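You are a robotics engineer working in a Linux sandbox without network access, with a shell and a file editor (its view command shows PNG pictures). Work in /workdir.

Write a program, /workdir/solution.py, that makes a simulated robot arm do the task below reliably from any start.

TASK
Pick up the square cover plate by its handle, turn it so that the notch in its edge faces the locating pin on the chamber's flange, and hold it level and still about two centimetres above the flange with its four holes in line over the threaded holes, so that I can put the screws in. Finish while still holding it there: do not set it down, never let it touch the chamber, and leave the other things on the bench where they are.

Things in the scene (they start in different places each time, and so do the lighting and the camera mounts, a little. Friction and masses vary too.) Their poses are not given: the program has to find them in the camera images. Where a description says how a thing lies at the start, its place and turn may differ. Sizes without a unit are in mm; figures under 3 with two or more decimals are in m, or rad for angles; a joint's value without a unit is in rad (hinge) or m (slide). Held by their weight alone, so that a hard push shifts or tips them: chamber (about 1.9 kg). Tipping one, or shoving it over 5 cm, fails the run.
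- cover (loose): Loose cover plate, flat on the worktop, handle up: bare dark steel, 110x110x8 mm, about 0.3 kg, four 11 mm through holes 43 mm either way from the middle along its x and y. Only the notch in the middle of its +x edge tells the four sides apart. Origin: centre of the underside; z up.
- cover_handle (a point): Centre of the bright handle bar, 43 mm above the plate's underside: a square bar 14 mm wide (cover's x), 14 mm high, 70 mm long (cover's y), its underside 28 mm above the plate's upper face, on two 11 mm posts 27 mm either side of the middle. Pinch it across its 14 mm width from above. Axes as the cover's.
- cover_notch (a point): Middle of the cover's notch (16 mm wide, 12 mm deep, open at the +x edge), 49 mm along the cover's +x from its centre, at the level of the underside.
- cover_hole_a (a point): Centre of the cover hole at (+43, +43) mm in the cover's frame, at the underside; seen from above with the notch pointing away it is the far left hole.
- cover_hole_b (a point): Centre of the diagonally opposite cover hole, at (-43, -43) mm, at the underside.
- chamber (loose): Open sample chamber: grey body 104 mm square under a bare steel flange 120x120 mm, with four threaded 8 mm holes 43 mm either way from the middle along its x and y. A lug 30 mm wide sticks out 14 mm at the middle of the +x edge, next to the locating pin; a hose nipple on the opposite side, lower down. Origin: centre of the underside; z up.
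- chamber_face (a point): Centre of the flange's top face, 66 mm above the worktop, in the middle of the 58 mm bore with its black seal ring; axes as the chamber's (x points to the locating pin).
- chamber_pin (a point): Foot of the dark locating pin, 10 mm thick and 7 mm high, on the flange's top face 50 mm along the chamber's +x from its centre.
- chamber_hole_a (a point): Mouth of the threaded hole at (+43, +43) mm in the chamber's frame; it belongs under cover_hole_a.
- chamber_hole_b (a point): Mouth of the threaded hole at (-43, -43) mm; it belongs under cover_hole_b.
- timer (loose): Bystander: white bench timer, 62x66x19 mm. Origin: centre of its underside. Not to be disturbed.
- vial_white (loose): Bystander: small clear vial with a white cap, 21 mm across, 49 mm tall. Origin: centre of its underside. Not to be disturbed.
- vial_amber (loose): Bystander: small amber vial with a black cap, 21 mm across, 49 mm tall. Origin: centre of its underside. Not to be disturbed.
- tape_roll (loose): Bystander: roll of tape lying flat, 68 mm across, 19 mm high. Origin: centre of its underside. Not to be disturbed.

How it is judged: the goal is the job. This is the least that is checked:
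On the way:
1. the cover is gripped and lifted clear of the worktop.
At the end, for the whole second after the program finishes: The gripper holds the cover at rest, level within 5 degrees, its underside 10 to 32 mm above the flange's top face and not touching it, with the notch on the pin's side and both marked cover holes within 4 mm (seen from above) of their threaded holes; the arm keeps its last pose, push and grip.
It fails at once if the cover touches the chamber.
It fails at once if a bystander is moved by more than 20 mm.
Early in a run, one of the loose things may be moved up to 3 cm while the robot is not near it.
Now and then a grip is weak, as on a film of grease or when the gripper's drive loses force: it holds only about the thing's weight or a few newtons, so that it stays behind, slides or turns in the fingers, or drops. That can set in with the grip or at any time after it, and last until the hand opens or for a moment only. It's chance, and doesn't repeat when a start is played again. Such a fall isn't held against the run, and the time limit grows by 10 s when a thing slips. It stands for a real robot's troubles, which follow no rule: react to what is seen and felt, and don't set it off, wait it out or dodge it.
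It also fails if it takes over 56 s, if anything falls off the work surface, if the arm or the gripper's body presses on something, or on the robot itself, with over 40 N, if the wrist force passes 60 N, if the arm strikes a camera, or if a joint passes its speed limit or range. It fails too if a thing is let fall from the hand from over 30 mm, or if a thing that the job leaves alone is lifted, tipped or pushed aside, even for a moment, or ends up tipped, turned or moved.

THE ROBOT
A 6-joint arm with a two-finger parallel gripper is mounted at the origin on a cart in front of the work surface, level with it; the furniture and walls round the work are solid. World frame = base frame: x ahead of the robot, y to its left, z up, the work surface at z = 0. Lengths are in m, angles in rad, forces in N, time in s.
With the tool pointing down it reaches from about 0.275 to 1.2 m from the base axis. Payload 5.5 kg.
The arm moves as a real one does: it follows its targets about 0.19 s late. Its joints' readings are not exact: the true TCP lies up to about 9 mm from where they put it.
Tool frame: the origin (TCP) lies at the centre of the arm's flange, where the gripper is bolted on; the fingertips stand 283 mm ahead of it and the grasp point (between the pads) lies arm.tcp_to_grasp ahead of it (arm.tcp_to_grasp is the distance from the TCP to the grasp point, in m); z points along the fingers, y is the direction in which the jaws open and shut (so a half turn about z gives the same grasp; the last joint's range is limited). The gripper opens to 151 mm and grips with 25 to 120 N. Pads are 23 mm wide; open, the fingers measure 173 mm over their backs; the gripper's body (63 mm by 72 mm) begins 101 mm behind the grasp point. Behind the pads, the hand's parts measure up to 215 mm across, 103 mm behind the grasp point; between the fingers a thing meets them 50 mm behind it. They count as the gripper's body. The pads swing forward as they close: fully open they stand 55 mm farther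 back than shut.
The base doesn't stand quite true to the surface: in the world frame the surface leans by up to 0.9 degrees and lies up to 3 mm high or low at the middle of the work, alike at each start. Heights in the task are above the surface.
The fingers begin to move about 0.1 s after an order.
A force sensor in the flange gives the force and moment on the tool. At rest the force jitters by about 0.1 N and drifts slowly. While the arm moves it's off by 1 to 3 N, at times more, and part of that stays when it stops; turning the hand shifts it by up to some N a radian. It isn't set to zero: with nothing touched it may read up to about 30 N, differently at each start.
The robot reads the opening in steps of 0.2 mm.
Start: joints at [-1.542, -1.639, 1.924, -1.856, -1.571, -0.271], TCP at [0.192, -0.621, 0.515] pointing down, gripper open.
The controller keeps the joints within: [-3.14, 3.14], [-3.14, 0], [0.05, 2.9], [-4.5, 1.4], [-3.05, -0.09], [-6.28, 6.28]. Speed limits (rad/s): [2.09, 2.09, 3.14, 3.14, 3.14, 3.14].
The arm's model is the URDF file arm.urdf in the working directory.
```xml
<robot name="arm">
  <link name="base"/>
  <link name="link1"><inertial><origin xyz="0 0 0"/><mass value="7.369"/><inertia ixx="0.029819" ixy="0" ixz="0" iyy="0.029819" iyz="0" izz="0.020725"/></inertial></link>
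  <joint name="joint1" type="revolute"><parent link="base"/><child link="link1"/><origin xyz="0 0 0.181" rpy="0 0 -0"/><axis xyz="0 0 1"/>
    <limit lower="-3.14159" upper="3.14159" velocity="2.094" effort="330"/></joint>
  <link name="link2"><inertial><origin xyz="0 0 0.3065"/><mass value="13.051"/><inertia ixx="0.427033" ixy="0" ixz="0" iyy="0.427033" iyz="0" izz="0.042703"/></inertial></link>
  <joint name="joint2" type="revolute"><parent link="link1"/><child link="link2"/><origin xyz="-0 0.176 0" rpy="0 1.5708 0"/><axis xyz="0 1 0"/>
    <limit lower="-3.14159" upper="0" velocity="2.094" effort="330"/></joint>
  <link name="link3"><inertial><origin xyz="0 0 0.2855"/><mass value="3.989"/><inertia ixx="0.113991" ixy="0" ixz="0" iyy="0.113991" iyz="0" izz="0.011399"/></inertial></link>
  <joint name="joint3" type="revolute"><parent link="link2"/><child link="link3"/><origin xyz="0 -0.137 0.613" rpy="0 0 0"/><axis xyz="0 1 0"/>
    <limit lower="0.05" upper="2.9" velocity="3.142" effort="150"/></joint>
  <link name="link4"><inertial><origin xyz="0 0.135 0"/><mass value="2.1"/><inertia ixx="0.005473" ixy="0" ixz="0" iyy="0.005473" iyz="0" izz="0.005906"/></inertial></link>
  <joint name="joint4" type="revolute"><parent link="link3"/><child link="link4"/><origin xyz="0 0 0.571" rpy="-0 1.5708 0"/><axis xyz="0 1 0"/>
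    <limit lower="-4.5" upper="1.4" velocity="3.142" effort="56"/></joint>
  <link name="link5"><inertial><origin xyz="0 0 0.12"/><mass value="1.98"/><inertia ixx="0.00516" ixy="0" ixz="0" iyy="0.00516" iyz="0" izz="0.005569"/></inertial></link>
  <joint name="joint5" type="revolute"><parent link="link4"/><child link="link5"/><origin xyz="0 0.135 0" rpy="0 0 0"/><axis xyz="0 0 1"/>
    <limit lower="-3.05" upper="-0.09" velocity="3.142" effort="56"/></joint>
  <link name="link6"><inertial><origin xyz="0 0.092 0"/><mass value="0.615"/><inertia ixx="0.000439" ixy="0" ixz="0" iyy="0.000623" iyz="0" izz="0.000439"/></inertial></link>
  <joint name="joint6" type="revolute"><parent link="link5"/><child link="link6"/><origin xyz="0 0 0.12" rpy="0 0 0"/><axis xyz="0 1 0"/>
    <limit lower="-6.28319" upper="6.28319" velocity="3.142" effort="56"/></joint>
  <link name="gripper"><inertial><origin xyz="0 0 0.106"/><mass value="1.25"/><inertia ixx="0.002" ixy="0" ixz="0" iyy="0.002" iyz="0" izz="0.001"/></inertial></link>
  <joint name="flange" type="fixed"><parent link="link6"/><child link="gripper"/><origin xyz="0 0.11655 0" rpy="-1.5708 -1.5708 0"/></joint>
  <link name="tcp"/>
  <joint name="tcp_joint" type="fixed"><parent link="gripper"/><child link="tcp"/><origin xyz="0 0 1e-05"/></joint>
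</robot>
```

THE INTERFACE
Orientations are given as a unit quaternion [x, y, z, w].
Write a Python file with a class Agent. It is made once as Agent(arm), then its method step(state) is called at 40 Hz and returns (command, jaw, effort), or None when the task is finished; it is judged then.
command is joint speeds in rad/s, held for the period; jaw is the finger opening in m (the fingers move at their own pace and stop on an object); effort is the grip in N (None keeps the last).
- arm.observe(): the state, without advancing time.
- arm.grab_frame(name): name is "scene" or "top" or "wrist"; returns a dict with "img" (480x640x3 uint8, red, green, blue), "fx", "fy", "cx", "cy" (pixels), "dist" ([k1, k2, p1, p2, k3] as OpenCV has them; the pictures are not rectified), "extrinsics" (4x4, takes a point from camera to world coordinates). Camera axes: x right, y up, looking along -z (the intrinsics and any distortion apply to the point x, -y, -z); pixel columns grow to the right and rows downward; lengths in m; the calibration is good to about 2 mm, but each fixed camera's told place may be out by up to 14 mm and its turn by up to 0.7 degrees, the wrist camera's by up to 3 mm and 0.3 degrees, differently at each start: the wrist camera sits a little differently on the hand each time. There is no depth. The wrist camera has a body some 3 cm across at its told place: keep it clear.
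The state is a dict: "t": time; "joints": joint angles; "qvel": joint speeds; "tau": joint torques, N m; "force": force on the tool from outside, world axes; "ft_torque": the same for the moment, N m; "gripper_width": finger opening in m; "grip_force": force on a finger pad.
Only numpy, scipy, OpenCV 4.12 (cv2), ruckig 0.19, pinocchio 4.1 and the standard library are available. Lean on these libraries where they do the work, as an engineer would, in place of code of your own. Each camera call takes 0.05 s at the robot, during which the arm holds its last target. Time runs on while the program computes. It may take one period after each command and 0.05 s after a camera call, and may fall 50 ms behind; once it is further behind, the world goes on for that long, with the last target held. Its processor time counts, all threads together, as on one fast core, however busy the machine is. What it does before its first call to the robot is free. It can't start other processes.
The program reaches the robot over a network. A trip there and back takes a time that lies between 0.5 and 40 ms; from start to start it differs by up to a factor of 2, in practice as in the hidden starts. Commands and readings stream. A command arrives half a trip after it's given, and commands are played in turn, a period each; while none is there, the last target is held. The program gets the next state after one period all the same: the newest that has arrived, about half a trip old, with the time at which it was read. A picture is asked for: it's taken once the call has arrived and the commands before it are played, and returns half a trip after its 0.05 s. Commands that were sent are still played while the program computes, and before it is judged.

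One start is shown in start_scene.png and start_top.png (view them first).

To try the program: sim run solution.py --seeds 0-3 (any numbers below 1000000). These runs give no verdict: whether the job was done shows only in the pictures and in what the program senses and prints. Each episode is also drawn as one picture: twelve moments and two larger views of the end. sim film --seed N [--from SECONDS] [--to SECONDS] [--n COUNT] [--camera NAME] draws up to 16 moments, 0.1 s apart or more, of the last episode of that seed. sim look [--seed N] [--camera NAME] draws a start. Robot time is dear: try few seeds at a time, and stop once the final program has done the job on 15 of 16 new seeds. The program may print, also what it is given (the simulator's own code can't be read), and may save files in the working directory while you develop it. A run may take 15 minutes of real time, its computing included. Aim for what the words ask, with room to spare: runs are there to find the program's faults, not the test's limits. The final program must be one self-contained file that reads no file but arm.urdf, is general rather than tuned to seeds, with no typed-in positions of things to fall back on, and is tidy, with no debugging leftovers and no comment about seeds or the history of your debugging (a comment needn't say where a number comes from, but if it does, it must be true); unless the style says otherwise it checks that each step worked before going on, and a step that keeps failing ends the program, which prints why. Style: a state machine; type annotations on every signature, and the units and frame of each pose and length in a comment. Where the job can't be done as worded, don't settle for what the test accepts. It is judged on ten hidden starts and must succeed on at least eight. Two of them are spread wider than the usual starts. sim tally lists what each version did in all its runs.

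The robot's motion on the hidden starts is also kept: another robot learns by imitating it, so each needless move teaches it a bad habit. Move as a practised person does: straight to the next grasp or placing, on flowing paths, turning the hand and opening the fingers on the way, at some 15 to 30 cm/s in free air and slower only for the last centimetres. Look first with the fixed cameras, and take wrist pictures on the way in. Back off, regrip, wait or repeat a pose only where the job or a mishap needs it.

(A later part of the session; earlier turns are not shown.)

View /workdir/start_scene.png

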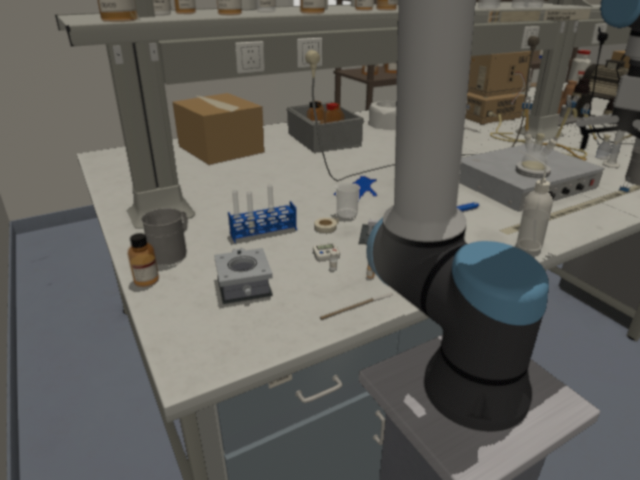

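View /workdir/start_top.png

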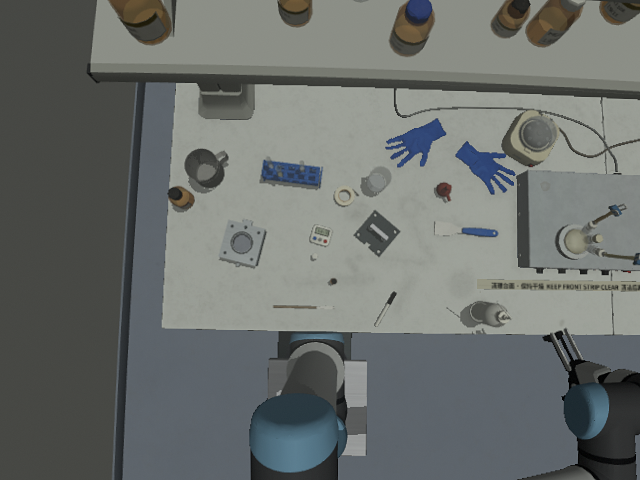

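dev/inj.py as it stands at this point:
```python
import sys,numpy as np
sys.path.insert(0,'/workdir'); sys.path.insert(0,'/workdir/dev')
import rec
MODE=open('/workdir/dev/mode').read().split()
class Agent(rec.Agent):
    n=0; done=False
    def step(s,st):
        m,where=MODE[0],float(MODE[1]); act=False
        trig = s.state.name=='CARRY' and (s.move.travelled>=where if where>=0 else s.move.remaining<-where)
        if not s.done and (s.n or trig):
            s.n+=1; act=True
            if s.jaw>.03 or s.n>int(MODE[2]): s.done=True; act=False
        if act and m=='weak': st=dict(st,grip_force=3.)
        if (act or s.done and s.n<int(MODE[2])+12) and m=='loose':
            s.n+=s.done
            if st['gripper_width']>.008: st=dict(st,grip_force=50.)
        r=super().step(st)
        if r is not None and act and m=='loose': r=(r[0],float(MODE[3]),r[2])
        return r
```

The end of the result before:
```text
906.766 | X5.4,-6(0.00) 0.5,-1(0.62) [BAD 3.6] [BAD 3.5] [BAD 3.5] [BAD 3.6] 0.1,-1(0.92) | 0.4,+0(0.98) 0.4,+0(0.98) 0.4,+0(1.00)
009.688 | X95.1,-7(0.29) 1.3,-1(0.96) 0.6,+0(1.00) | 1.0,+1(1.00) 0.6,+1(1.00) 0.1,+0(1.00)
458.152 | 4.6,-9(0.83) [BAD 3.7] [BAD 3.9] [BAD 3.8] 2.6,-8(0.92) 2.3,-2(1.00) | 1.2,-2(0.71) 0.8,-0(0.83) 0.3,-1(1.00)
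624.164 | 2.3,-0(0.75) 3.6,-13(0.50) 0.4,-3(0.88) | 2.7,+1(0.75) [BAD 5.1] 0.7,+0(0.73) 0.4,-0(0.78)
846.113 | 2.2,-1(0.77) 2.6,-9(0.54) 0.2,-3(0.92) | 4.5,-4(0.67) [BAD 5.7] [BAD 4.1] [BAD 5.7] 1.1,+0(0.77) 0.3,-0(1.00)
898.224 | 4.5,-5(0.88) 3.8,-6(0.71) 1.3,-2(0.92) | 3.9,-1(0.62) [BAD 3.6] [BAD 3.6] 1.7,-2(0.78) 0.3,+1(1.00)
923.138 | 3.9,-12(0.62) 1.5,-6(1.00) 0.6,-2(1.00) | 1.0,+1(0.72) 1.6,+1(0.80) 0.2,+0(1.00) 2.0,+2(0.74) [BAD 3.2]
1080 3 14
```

```bash
cd /workdir; sed -n '/^class State/,$p' solution.py; awk 'length>120{print FILENAME": "FNR}' solution.py; python3 -m pyflakes solution.py 2>&1 | head
```

```bash
cd /workdir; echo "loose -0.015 14 0.018" > dev/mode; sim run dev/inj.py --seeds 33; cat > dev/inj2.py <<'E'
import sys
sys.path.insert(0,'/workdir'); sys.path.insert(0,'/workdir/dev')
import inj, solution as S
S.Track.recover=lambda s,v: False
class Agent(inj.Agent): pass
E
echo "loose 0.2 14 0.018" > dev/mode; sim run dev/inj2.py --seeds 34; python3 dev/show.py -2 -1 | grep -v "CARRY  co"
```

```text
class State(Enum):
    SURVEY = auto()  # find both parts with the top camera
    REACH = auto()  # go to the handle, refining the cover's pose on the way
    GRIP = auto()  # close the fingers and check the grip
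    CARRY = auto()  # take the cover to the flange, refining the chamber's pose on the way
    HOLD = auto()  # come to rest and check the alignment
    BRAKE = auto()  # after a mishap: stop
    PUT_BACK = auto()  # set a slipping cover down where it was, for a new grip
    RELEASE = auto()  # open the fingers
    FIND = auto()  # look for the cover again
    END = auto()


class Agent:
    """State machine for the job; each state's method runs once a period."""

    def __init__(self, arm: Any) -> None:
        cv2.setNumThreads(1)
        self.arm = arm
        self.kinematics = Kinematics(arm.tcp_to_grasp)
        self.cover_model, self.chamber_model = cover_model(), chamber_model()
        self.handlers: dict[State, Callable[[], None]] = {
            State.SURVEY: self.survey, State.REACH: self.reach, State.GRIP: self.grip,
            State.CARRY: self.carry, State.HOLD: self.hold, State.BRAKE: self.brake,
            State.PUT_BACK: self.put_back, State.RELEASE: self.release, State.FIND: self.find}
        self.state = State.SURVEY
        self.sensed: dict[str, Any] = arm.observe()
        self.entered = self.last_look = self.sensed["t"]  # s
        self.deadline = TIME_LIMIT  # s
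        self.tries = self.grips = self.passes = 0
        self.unseen = 0  # pictures in a row that did not show the cover in the fingers
        self.sliding = 0  # pictures in a row that showed it shifted
        self.joints = np.array(self.sensed["joints"])  # rad, the targets commanded so far
        self.start = self.kinematics.hand(self.joints)  # world pose of the hand at the start
        self.target = self.start  # world pose commanded for the hand
        self.jaw = float(self.sensed["gripper_width"])  # m
        self.usual_force = np.array(self.sensed["force"])  # N, world: the reading, smoothed
        self.mount = np.linalg.inv(self.start) @ Lens(arm.grab_frame("wrist")).pose  # camera, hand frame
        self.move = Move(self.start, [], self.start)
        self.looks: list[float] = []  # m of path left at which to take wrist pictures
        self.home: Array | None = None  # world pose of the cover where it was first gripped

        # Set by the states as they learn them.
        self.cover: Track
        self.chamber: Track
        self.grasp: Array  # pose of the hand, cover's frame
        self.gripped: Array  # pose of the cover when the fingers closed, hand frame
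        self.held: Array  # pose of the cover as last seen in the fingers, hand frame
        self.after_braking: State

    def step(self, state: dict[str, Any]) -> tuple[Array, float, float] | None:
        self.sensed = state
        if state["t"] > self.deadline:
            self.end(f"failed: out of time in {self.state.name}")
        else:
            self.handlers[self.state]()
        if self.state is State.END:
            return None
        self.usual_force += (state["force"] - self.usual_force) * PERIOD / 1.0  # time constant 1 s
        speeds = self.kinematics.speeds(self.joints, self.target)
        self.joints += speeds * PERIOD
        return speeds, self.jaw, GRIP_EFFORT

    # ------------------------------------------------------------ states

    def survey(self) -> None:
        view = View(self.arm.grab_frame("top"))
        cover, chamber = survey(view, self.cover_model), survey(view, self.chamber_model)
        if cover is None or chamber is None:
            self.retry(f"the top camera does not show the {'cover' if cover is None else 'chamber'}")
            return
        self.cover = Track(self.cover_model, cover)
        self.chamber = Track(self.chamber_model, chamber)
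        # Of the two ways to pinch the bar, take the one with the camera in front on arrival:
        # the held cover hides whatever lies behind the hand.
        side = 1.0 if chamber[:3, 1] @ (chamber[:3, 3] - cover[:3, 3]) > 0 else -1.0
        self.grasp = make_pose(GRASP_HEIGHT * UP, pin.rpy.rpyToMatrix(0.0, 0.0, side * np.pi / 2) @ DOWNWARD)
        goal = self.grasp_goal()
        self.begin_reach(transit(self.target[:3, 3], goal[:3, 3]), goal)

    def reach(self) -> None:
        if self.bumped():
            self.mishap("the hand met something on its way to the handle", State.RELEASE)
            return
        if self.stalled(self.cover):
            self.mishap("the wrist camera has not seen the cover", State.RELEASE)
            return
        if self.move.remaining < 0.27:  # the fingers swing forward as they close: not over the bottles
            self.jaw = JAW_READY
        if self.look_due():
            self.look_at_cover()
        self.approach(self.cover)
        if self.move.remaining < 0.001 and self.lined_up():  # the arm arrives before the fingers meet
            self.jaw = 0.0
            self.enter(State.GRIP)

    def grip(self) -> None:
        self.target = self.move.advance()
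        if self.holding() and self.firm():
            view, hand = self.wrist_view()
            self.cover.update(view)
            self.held = np.linalg.inv(hand) @ self.cover.pose
            self.held[:3, :3] = self.grasp[:3, :3].T  # the pads square the bar up
            self.measure_held(view, hand)
            self.gripped = self.held
            if self.home is None:
                self.home = self.cover.pose
            self.begin_carry()
        elif self.elapsed() > 0.9:
            self.mishap("no firm grip on the handle", State.RELEASE)

    def carry(self) -> None:
        if not self.grip_kept():
            return
        if self.look_due() and not self.look_at_both():
            return
        if self.stalled(self.chamber):
            self.passes += 1
            if self.passes < MAX_PASSES:
                self.begin_carry()
            else:
                self.end("failed: the wrist camera does not show the chamber")
            return
        self.approach(self.chamber)
        if self.move.done:
            self.enter(State.HOLD)

    def hold(self) -> None:
        self.target = self.move.advance()
        if not (self.grip_kept() and self.move.done and self.at_rest()):
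            return
        if self.sliding and self.sensed["t"] < self.last_look + 0.5:  # too soon to tell if it has stopped
            return
        if not self.seat_kept(*self.wrist_view()) or self.unseen:
            return
        cover = self.hand() @ self.held  # world
        error = transform(self.hover_pose(), HOLES) - transform(cover, HOLES)  # m, world
        offset, gap = np.linalg.norm(error[:, :2], axis=1).max(), HOVER_GAP - error[:, 2].mean()
        if offset > ALIGNED_XY or np.abs(error[:, 2]).max() > ALIGNED_Z:
            if self.retry("the holes do not come into line"):
                self.move = Move(self.target, [], self.hover_pose() @ np.linalg.inv(cover) @ self.target)
        elif not self.sliding:
            self.end(f"holding the cover {gap * 1e3:.1f} mm above the flange, holes within {offset * 1e3:.1f} mm")

    def brake(self) -> None:
        self.target = self.move.advance(proceed=False, adjust=False)
        if self.after_braking is not State.RELEASE and not self.holding():
            self.note_drop()
        if not self.move.resting:
            return
        if self.after_braking is State.RELEASE:
            self.enter(State.RELEASE)
        elif self.after_braking is State.PUT_BACK or not self.firm():
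            self.begin_put_back()
        elif self.seat_kept(*self.wrist_view()):  # the grip is firm again and the cover sits safely
            self.move.aim(self.carry_goal())
            self.enter(State.CARRY)

    def put_back(self) -> None:
        if not self.holding():
            self.note_drop()
        elif self.bumped():
            self.mishap("the cover touched down early", State.RELEASE)
        elif self.move.done and self.at_rest():
            self.cover = Track(self.cover_model, self.home)
            self.enter(State.RELEASE)
        else:
            if self.look_due():
                self.measure_held(*self.wrist_view())
                self.move.aim(self.put_back_goal())
            self.target = self.move.advance(self.move.remaining > LAST_STRETCH + 0.02 or self.lined_up())

    def release(self) -> None:
        self.jaw = JAW_READY
        if self.sensed["gripper_width"] > JAW_READY - 0.005:
            self.cover.seen = False
            self.move = Move(self.target, [], self.target)
            self.enter(State.FIND)
        elif self.elapsed() > 3.0:
            self.end("failed: the fingers do not open")

    def find(self) -> None:
        """Look from where the hand is, then from higher up, then with the arm out of the top camera's way."""
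        self.target = self.move.advance()
        if not (self.move.done and self.at_rest()):
            return
        here = self.target[:3, 3]
        if self.tries == 0 and here[2] < self.cover.pose[2, 3] + GRASP_HEIGHT + 0.1:  # it cannot have gone far
            found = self.cover.update(self.wrist_view()[0])
        elif self.tries < 2:
            found = self.cover.recover(self.wrist_view()[0])
        else:
            pose = survey(View(self.arm.grab_frame("top")), self.cover_model)
            found = pose is not None
            if found:
                self.cover = Track(self.cover_model, pose, upright=False)
        if found:
            goal = self.grasp_goal()
            end = goal[:3, 3]
            self.begin_reach(hop(here, end, end[2] + 0.08) if self.tries < 2 else transit(here, end), goal)
        elif not self.retry("the cover cannot be found lying handle up"):
            return
        elif self.tries == 1:
            end = at_height(self.cover.pose[:3, 3] - 0.06 * self.target[:3, 0], LOOK_HEIGHT)
            self.move = Move(self.target, hop(here, end, LOOK_HEIGHT), make_pose(end, self.target[:3, :3]))
        elif self.tries == 2:
            self.jaw = JAW_OPEN
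            via = transit(self.start[:3, 3], here - 0.08 * UP)[-2::-1]
            self.move = Move(self.target, via, self.start, turn=self.turn_to(self.start))

    # ------------------------------------------------------------ transitions

    def enter(self, state: State) -> None:
        self.state, self.entered, self.tries = state, self.sensed["t"], 0

    def say(self, message: str) -> None:
        print(f"{self.sensed['t']:.1f} s: {message}")

    def end(self, message: str) -> None:
        self.say(message)
        self.state = State.END

    def retry(self, trouble: str) -> bool:
        """Count a failed try of this state; end the program if there were too many."""
        self.tries += 1
        if self.tries >= MAX_TRIES:
            self.end(f"failed: {trouble}")
        return self.state is not State.END

    def mishap(self, trouble: str, then: State) -> None:
        self.say(trouble)
        self.after_braking = then
        self.enter(State.BRAKE)

    def note_slip(self, trouble: str, then: State) -> None:
        self.deadline = TIME_LIMIT + SLIP_BONUS
        self.cover = Track(self.cover_model, self.beneath_hand(), upright=False)
        self.mishap(trouble, then)

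    def note_drop(self) -> None:
        self.note_slip("the cover is out of the fingers", State.RELEASE)

    def begin_reach(self, via: list[Array], goal: Array) -> None:
        self.grips += 1
        if self.grips > MAX_GRIPS:
            self.end(f"failed: no lasting grip in {MAX_GRIPS} tries")
            return
        rise = max(0.0, min(0.05, via[0][2] - self.target[2, 3])) if self.grips > 1 else 0.0  # m, off the bar
        self.move = Move(self.target, via, goal, self.turn_to(goal), turn_after=rise, turn_before=0.22)
        self.looks = [left for left in (0.26, 0.17, 0.09) if left < self.move.length]
        self.enter(State.REACH)

    def begin_carry(self) -> None:
        self.chamber.seen = False
        self.unseen = self.sliding = 0
        goal = self.carry_goal()
        start, end = self.target[:3, 3], goal[:3, 3]
        height = self.home[2, 3] + CARRY_HEIGHT + GRASP_HEIGHT  # m, world
        direction, distance = heading(start, end)
        front = goal[:3, 0]  # come in camera first, with the flange in view ahead of the cover
        direction = heading(-front, direction)[0] if distance > 0.12 and direction @ front > 0 else front
        via = [at_height(start, (start[2] + height) / 2), at_height(start, height),
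               at_height(end - 0.11 * direction, height), at_height(end, height)]
        self.move = Move(self.target, via, goal, self.turn_to(goal), turn_after=LIFT_CLEAR, turn_before=0.17,
                         final_speed=0.08)  # slow enough for the last picture to be sharp
        on_the_way = np.arange(self.move.length - 0.03, 0.26, -0.22).tolist()  # to notice a slip early
        self.looks = on_the_way + [0.18, 0.12, 0.064]
        self.enter(State.CARRY)

    def begin_put_back(self) -> None:
        self.measure_held(*self.wrist_view())
        goal = self.put_back_goal()
        start, end = self.target[:3, 3], goal[:3, 3]
        far = heading(start, end)[1] > 0.06
        via = hop(start, end, self.home[2, 3] + CARRY_HEIGHT + GRASP_HEIGHT if far else start[2])
        self.move = Move(self.target, via, goal, self.turn_to(goal), turn_after=0.03 if far else 0.0,
                         turn_before=0.12, speed=0.2)
        self.looks = [0.09] if self.move.length > 0.12 else []
        self.enter(State.PUT_BACK)

    # ------------------------------------------------------------ goals

    def grasp_goal(self) -> Array:
        """World pose of the hand on the handle: straight down, unless the cover clearly leans."""
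        pose = self.cover.pose
        if pose[2, 2] > np.cos(np.radians(3.0)):
            pose = level_pose(pose[:3, 3], yaw_of(pose))
        return pose @ self.grasp

    def hover_pose(self) -> Array:
        """World pose the cover is to end in."""
        face = transform(self.chamber.pose, FLANGE_TOP * UP)
        return level_pose(face + HOVER_GAP * UP, yaw_of(self.chamber.pose))

    def carry_goal(self) -> Array:
        """World pose of the hand that puts the cover there."""
        return self.hover_pose() @ np.linalg.inv(self.held)

    def put_back_goal(self) -> Array:
        """World pose of the hand that leaves the cover just above the place it came from."""
        margin = 0.018 if self.unseen else 0.003  # m; unseen, it may hang at the very fingertips
        cover = self.home @ np.linalg.inv(self.gripped) @ self.held  # world, with the hand as it was
        lowest = transform(cover, box(PLATE_HALF, PLATE_HALF, 0.0))[:, 2].min()
        goal = self.home @ np.linalg.inv(self.gripped)
        goal[2, 3] += self.home[2, 3] - lowest + margin
        return goal

    def beneath_hand(self) -> Array:
        """World pose of the cover if it fell straight from the fingers to the bench."""
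        cover = self.hand() @ self.gripped
        return level_pose(at_height(cover[:3, 3], self.home[2, 3]), yaw_of(cover))

    def turn_to(self, goal: Array) -> float:
        """Turn (rad about world z) to a goal's heading: the way that is least for hand and last joint."""
        swing = np.arctan2(goal[1, 3], goal[0, 3]) - np.arctan2(self.target[1, 3], self.target[0, 3])
        turns = wrap(yaw_of(goal) - yaw_of(self.target)) + 2 * np.pi * np.array([-1, 0, 1])
        turns = turns[np.abs(self.joints[5] + swing - turns) < LAST_JOINT_RANGE]
        return float(turns[np.argmin(np.abs(turns - swing / 2))])

    # ------------------------------------------------------------ sensing

    def approach(self, track: Track) -> None:
        """Carry on with the move; its last stretch needs the part seen by the wrist camera and lined up."""
        ready = track.seen and self.lined_up()
        self.target = self.move.advance(ready or self.move.remaining > LAST_STRETCH)

    def stalled(self, track: Track) -> bool:
        """Whether the move has stopped short because the part was not seen."""
        return not track.seen and self.move.remaining <= LAST_STRETCH and self.move.resting and self.at_rest()

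    def lined_up(self) -> bool:
        return self.move.misalignment < 0.003 + 0.3 * max(self.move.remaining - 0.02, 0.0)

    def look_due(self) -> bool:
        """Whether the hand itself, which trails its target, has passed a place for a picture."""
        lag = np.linalg.norm(self.target[:3, 3] - self.hand()[:3, 3])  # m
        ahead = [left for left in self.looks if left < self.move.remaining + lag]
        due, self.looks = len(ahead) < len(self.looks), ahead
        return due

    def hand(self) -> Array:
        """World pose of the hand by the joint readings."""
        return self.kinematics.hand(self.sensed["joints"])

    def wrist_view(self) -> tuple[View, Array]:
        """A wrist picture with the fingers masked, and the hand's world pose when it was taken."""
        view = View(self.arm.grab_frame("wrist"))
        self.last_look = self.sensed["t"]
        hand = view.pose @ np.linalg.inv(self.mount)
        half = self.sensed["gripper_width"] / 2
        view.block(hand, np.r_[box(0.014, half + 0.016, 0.02), box(0.02, half + 0.042, -0.037, -0.14)])
        return view, hand

    def look_at_cover(self) -> None:
        """Refine the cover's pose, unless it still lies behind the fingers."""
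        if difference(self.hand(), self.cover.pose)[0] > -0.07 and self.cover.update(self.wrist_view()[0]):
            self.move.aim(self.grasp_goal())

    def look_at_both(self) -> bool:
        """Check the cover's seat in the fingers and refine the chamber's pose; False after a slip."""
        view, hand = self.wrist_view()
        if not self.seat_kept(view, hand):
            return False
        if heading(hand[:3, 3], self.chamber.pose[:3, 3])[1] < 0.2:
            view.block(hand @ self.held, box(PLATE_HALF + 0.002, PLATE_HALF + 0.002, 0.0, PLATE_TOP))
            self.chamber.update(view)
        self.move.aim(self.carry_goal())
        return True

    def seat_kept(self, view: View, hand: Array) -> bool:
        """Check by sight that the cover sits safely in the fingers, and start the remedy if not.

        A short slide that has stopped is only allowed for in the goal.
        """
        before = self.held
        self.measure_held(view, hand)
        self.sliding = 0 if within(before, self.held, SLIP_STEP) else self.sliding + 1
        kept = self.unseen < 2 and self.sliding < 3 and within(self.gripped, self.held, SLIP_TOTAL)
        if not kept:
            self.note_slip("the cover is slipping out of the fingers", State.PUT_BACK)
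        elif self.sliding:
            shift = np.linalg.norm(difference(before, self.held)[:3])  # m
            self.say(f"the cover has shifted {shift * 1e3:.1f} mm in the fingers")
        return kept

    def measure_held(self, view: View, hand: Array) -> None:
        """Refit the cover in the fingers: where it was last, else slid down towards their tips."""
        for slide in (0.0, 0.008, 0.016):  # m along the fingers
            result = fit(view, self.cover_model, hand @ level_pose(slide * UP, 0.0) @ self.held, SIGMA_HELD)
            if result.outline_share >= self.cover_model.outline_needed:
                self.held, self.unseen = np.linalg.inv(hand) @ result.pose, 0
                return
        self.unseen += 1

    def grip_kept(self) -> bool:
        """Check by feel that the cover is still held and free, and start the remedy if not."""
        if not self.holding():
            self.note_drop()
        elif not self.firm():
            self.note_slip("the grip has gone weak", State.CARRY)
        elif self.move.travelled > 0.05 and self.bumped():  # until it is lifted, the squeeze presses it down
            self.mishap("the cover met something", State.PUT_BACK)
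        return self.state is not State.BRAKE

    def holding(self) -> bool:
        return BAR_WIDTH - 0.007 < self.sensed["gripper_width"] < BAR_WIDTH + 0.007

    def firm(self) -> bool:
        return self.sensed["grip_force"] > 0.4 * GRIP_EFFORT

    def bumped(self) -> bool:
        return bool(np.linalg.norm(self.sensed["force"] - self.usual_force) > BUMP_FORCE)

    def at_rest(self) -> bool:
        return bool(np.abs(self.sensed["qvel"]).max() < 0.006)

    def elapsed(self) -> float:
        """Time (s) spent in this state."""
        return self.sensed["t"] - self.entered
```

```text
seed 33: stopped at 19.08 s: the force at the wrist passed 60 N (19.08 s)
  peaks (forces smoothed over 0.04 s; joint_speed as a share of its limit): {'wrist_N': 62.16, 'joint_speed': 0.66}
  printed:
    7.8 s: the cover met something
    7.9 s: the cover touched down early
    19.1 s: the hand met something on its way to the handle
seed 33 drawn, picture: /workdir/pics/film_27_33.png
1 run
seed 34: ran (23.37 s)
  peaks (forces smoothed over 0.04 s; joint_speed as a share of its limit): {'wrist_N': 13.86, 'joint_speed': 0.45}
  printed:
    7.0 s: the grip has gone weak
    7.0 s: the cover is out of the fingers
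    22.0 s: holding the cover 20.0 mm above the flange, holes within 0.3 mm
    /workdir/data/r_1799223272.184.pkl
seed 34 drawn, picture: /workdir/pics/film_28_34.png
1 run
data/r_1799222928.913.pkl
[('REACH', 0.05), ('GRIP', 3.34), ('CARRY', 3.77), ('BRAKE', 4.02), ('PUT_BACK', 4.44), ('BRAKE', 4.52), ('RELEASE', 4.54), ('FIND', 5.04), ('REACH', 5.07), ('GRIP', 5.72), ('CARRY', 6.15), ('HOLD', 9.69), ('END', 10.07)] cpu [0.044 0.045 0.054 0.187]
  2.46 REACH  co 0.85 0.79  33 [ 506.8 -238.1    9.4    0.3    0.1  146.2] 
  2.78 REACH  co 0.84 0.79  24 [ 506.9 -237.8    9.     0.5    0.2  146.1] 
  3.77 GRIP   co 0.91 0.88  24 [  -0.2    2.8   40.7 -179.5   -0.2   90.1] held
  4.44 BRAKE  co 0.87 0.92  24 [ 504.4 -236.1    9.4    0.3    0.3  146. ] 
  5.07 FIND   co 0.87 0.83  24 [ 504.6 -236.1    8.4    1.1    0.7  145.9] 
  6.15 GRIP   co 0.91 0.83  24 [  -0.1    2.8   40.2 -179.1   -0.7   90.3] held
  8.36 CARRY  ch 0.63 1.00 116 [543.4 213.1   6.    0.   -0.2  -2.2] 
  8.68 CARRY  ch 0.61 1.00  84 [544.4 212.7   5.7  -0.1  -0.3  -2.2] 
  9.07 CARRY  ch 0.80 0.97  37 [544.3 212.9   5.9  -0.1  -0.3  -2.3] 
  10.07 HOLD   co 0.91 0.83  24 [  -0.2    2.8   40.4 -179.5   -0.6   90.4] held
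data/r_1799223272.184.pkl
[('REACH', 0.05), ('GRIP', 4.83), ('CARRY', 5.26), ('BRAKE', 6.97), ('RELEASE', 7.44), ('FIND', 7.94), ('REACH', 13.9), ('GRIP', 18.13), ('CARRY', 18.56), ('HOLD', 21.68), ('END', 22.02)] cpu [0.06  0.067 0.135 0.164]
  3.71 REACH  co 0.97 1.00  24 [473.4 267.1   3.5  -0.   -0.  -62.5] 
  4.08 REACH  co 1.00 0.96  24 [472.8 267.2   4.4   0.   -0.1 -62.5] 
  5.26 GRIP   co 0.98 1.00  24 [  0.1  -0.5  39.7 180.    0.1 -90. ] held
  5.26 GRIP   co 0.98 1.00  24 [   0.1   -0.5   39.5 -179.7    0.1  -90. ] held
  17.23 REACH  co 1.00 1.00  24 [512.6 136.4   6.3  -0.1  -0.3 -24.1] 
  17.23 REACH  co 1.00 1.00  24 [512.6 136.4   6.4  -0.1  -0.3 -24.1] 
  17.58 REACH  co 1.00 1.00  24 [512.6 136.9   5.5  -0.5  -0.8 -24.3] 
  17.58 REACH  co 1.00 1.00  24 [512.6 136.9   5.5  -0.5  -0.8 -24.3] 
  18.56 GRIP   co 1.00 1.00  24 [  -0.3   -0.7   39.5 -180.     0.8  -90. ] held
  18.56 GRIP   co 1.00 1.00  24 [  -0.3   -0.7   39.5 -179.9    0.8  -90. ] held
  18.56 GRIP   co 0.97 1.00  24 [  -0.2   -0.6   39.3 -180.     0.2  -90.1] held
  20.29 CARRY  ch 0.67 1.00  89 [ 565.2 -189.9    9.4   -0.    -0.     8.3] 
  20.54 CARRY  ch 0.56 1.00  86 [ 565.1 -190.3    9.7   -0.    -0.     8.2] 
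  20.94 CARRY  ch 1.00 1.00  44 [ 565.1 -190.5    9.3   -0.    -0.     8.2] 
  22.02 HOLD   co 0.95 0.83  24 [ -0.2  -0.4  39.9 179.4   0.3 -90.1] held
```

View /workdir/pics/film_27_33.png

```bash
cd /workdir; sim film --seed 33 --from 7.2 --to 19.1 --n 16 --camera wrist
```

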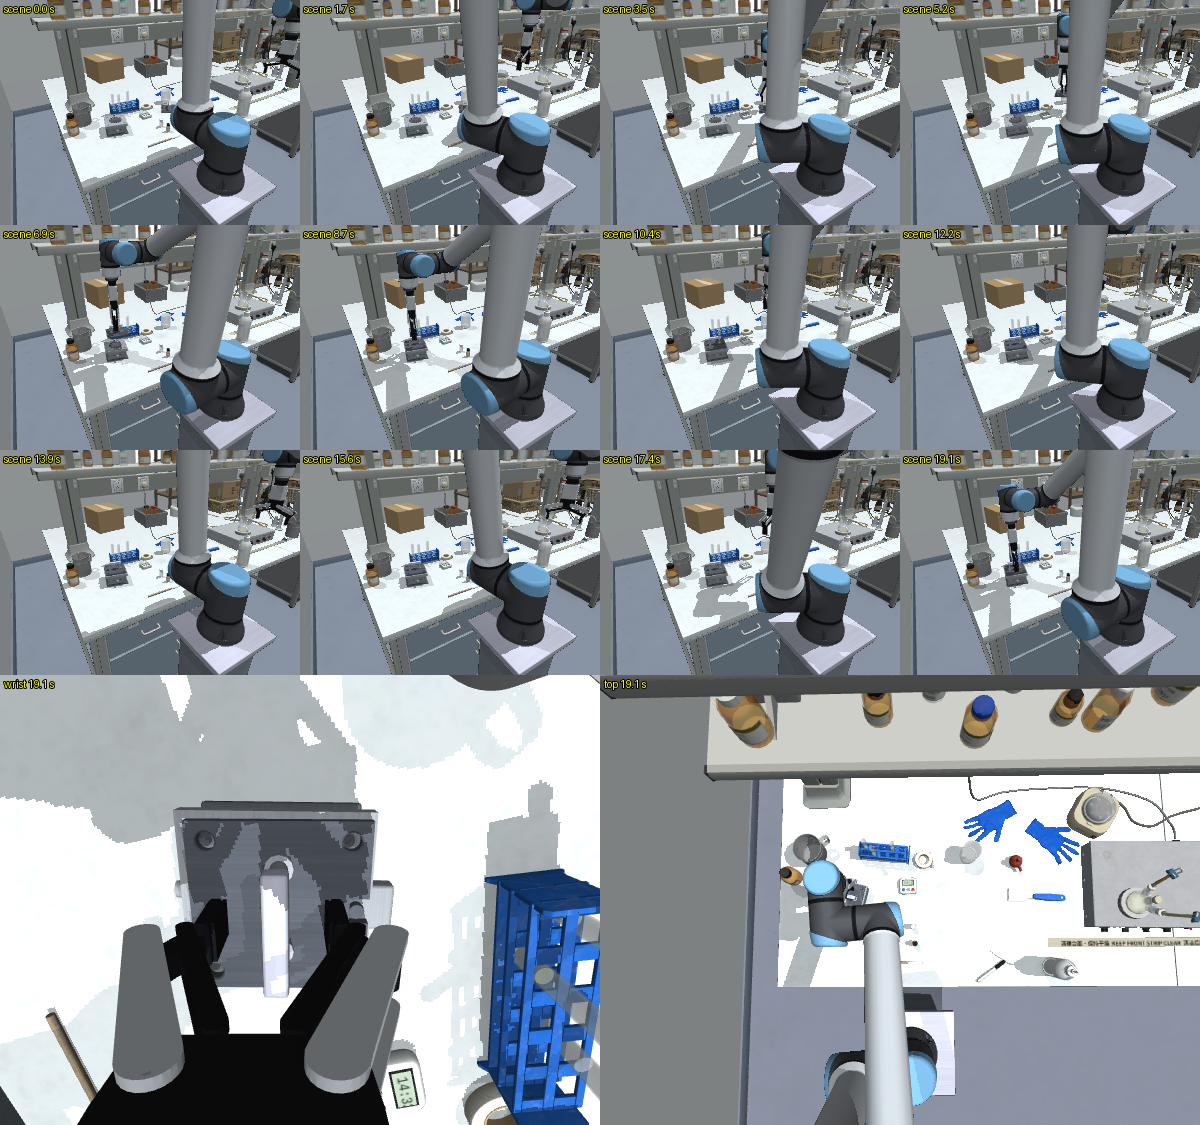

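```text
picture: /workdir/pics/part_0_33.png
```

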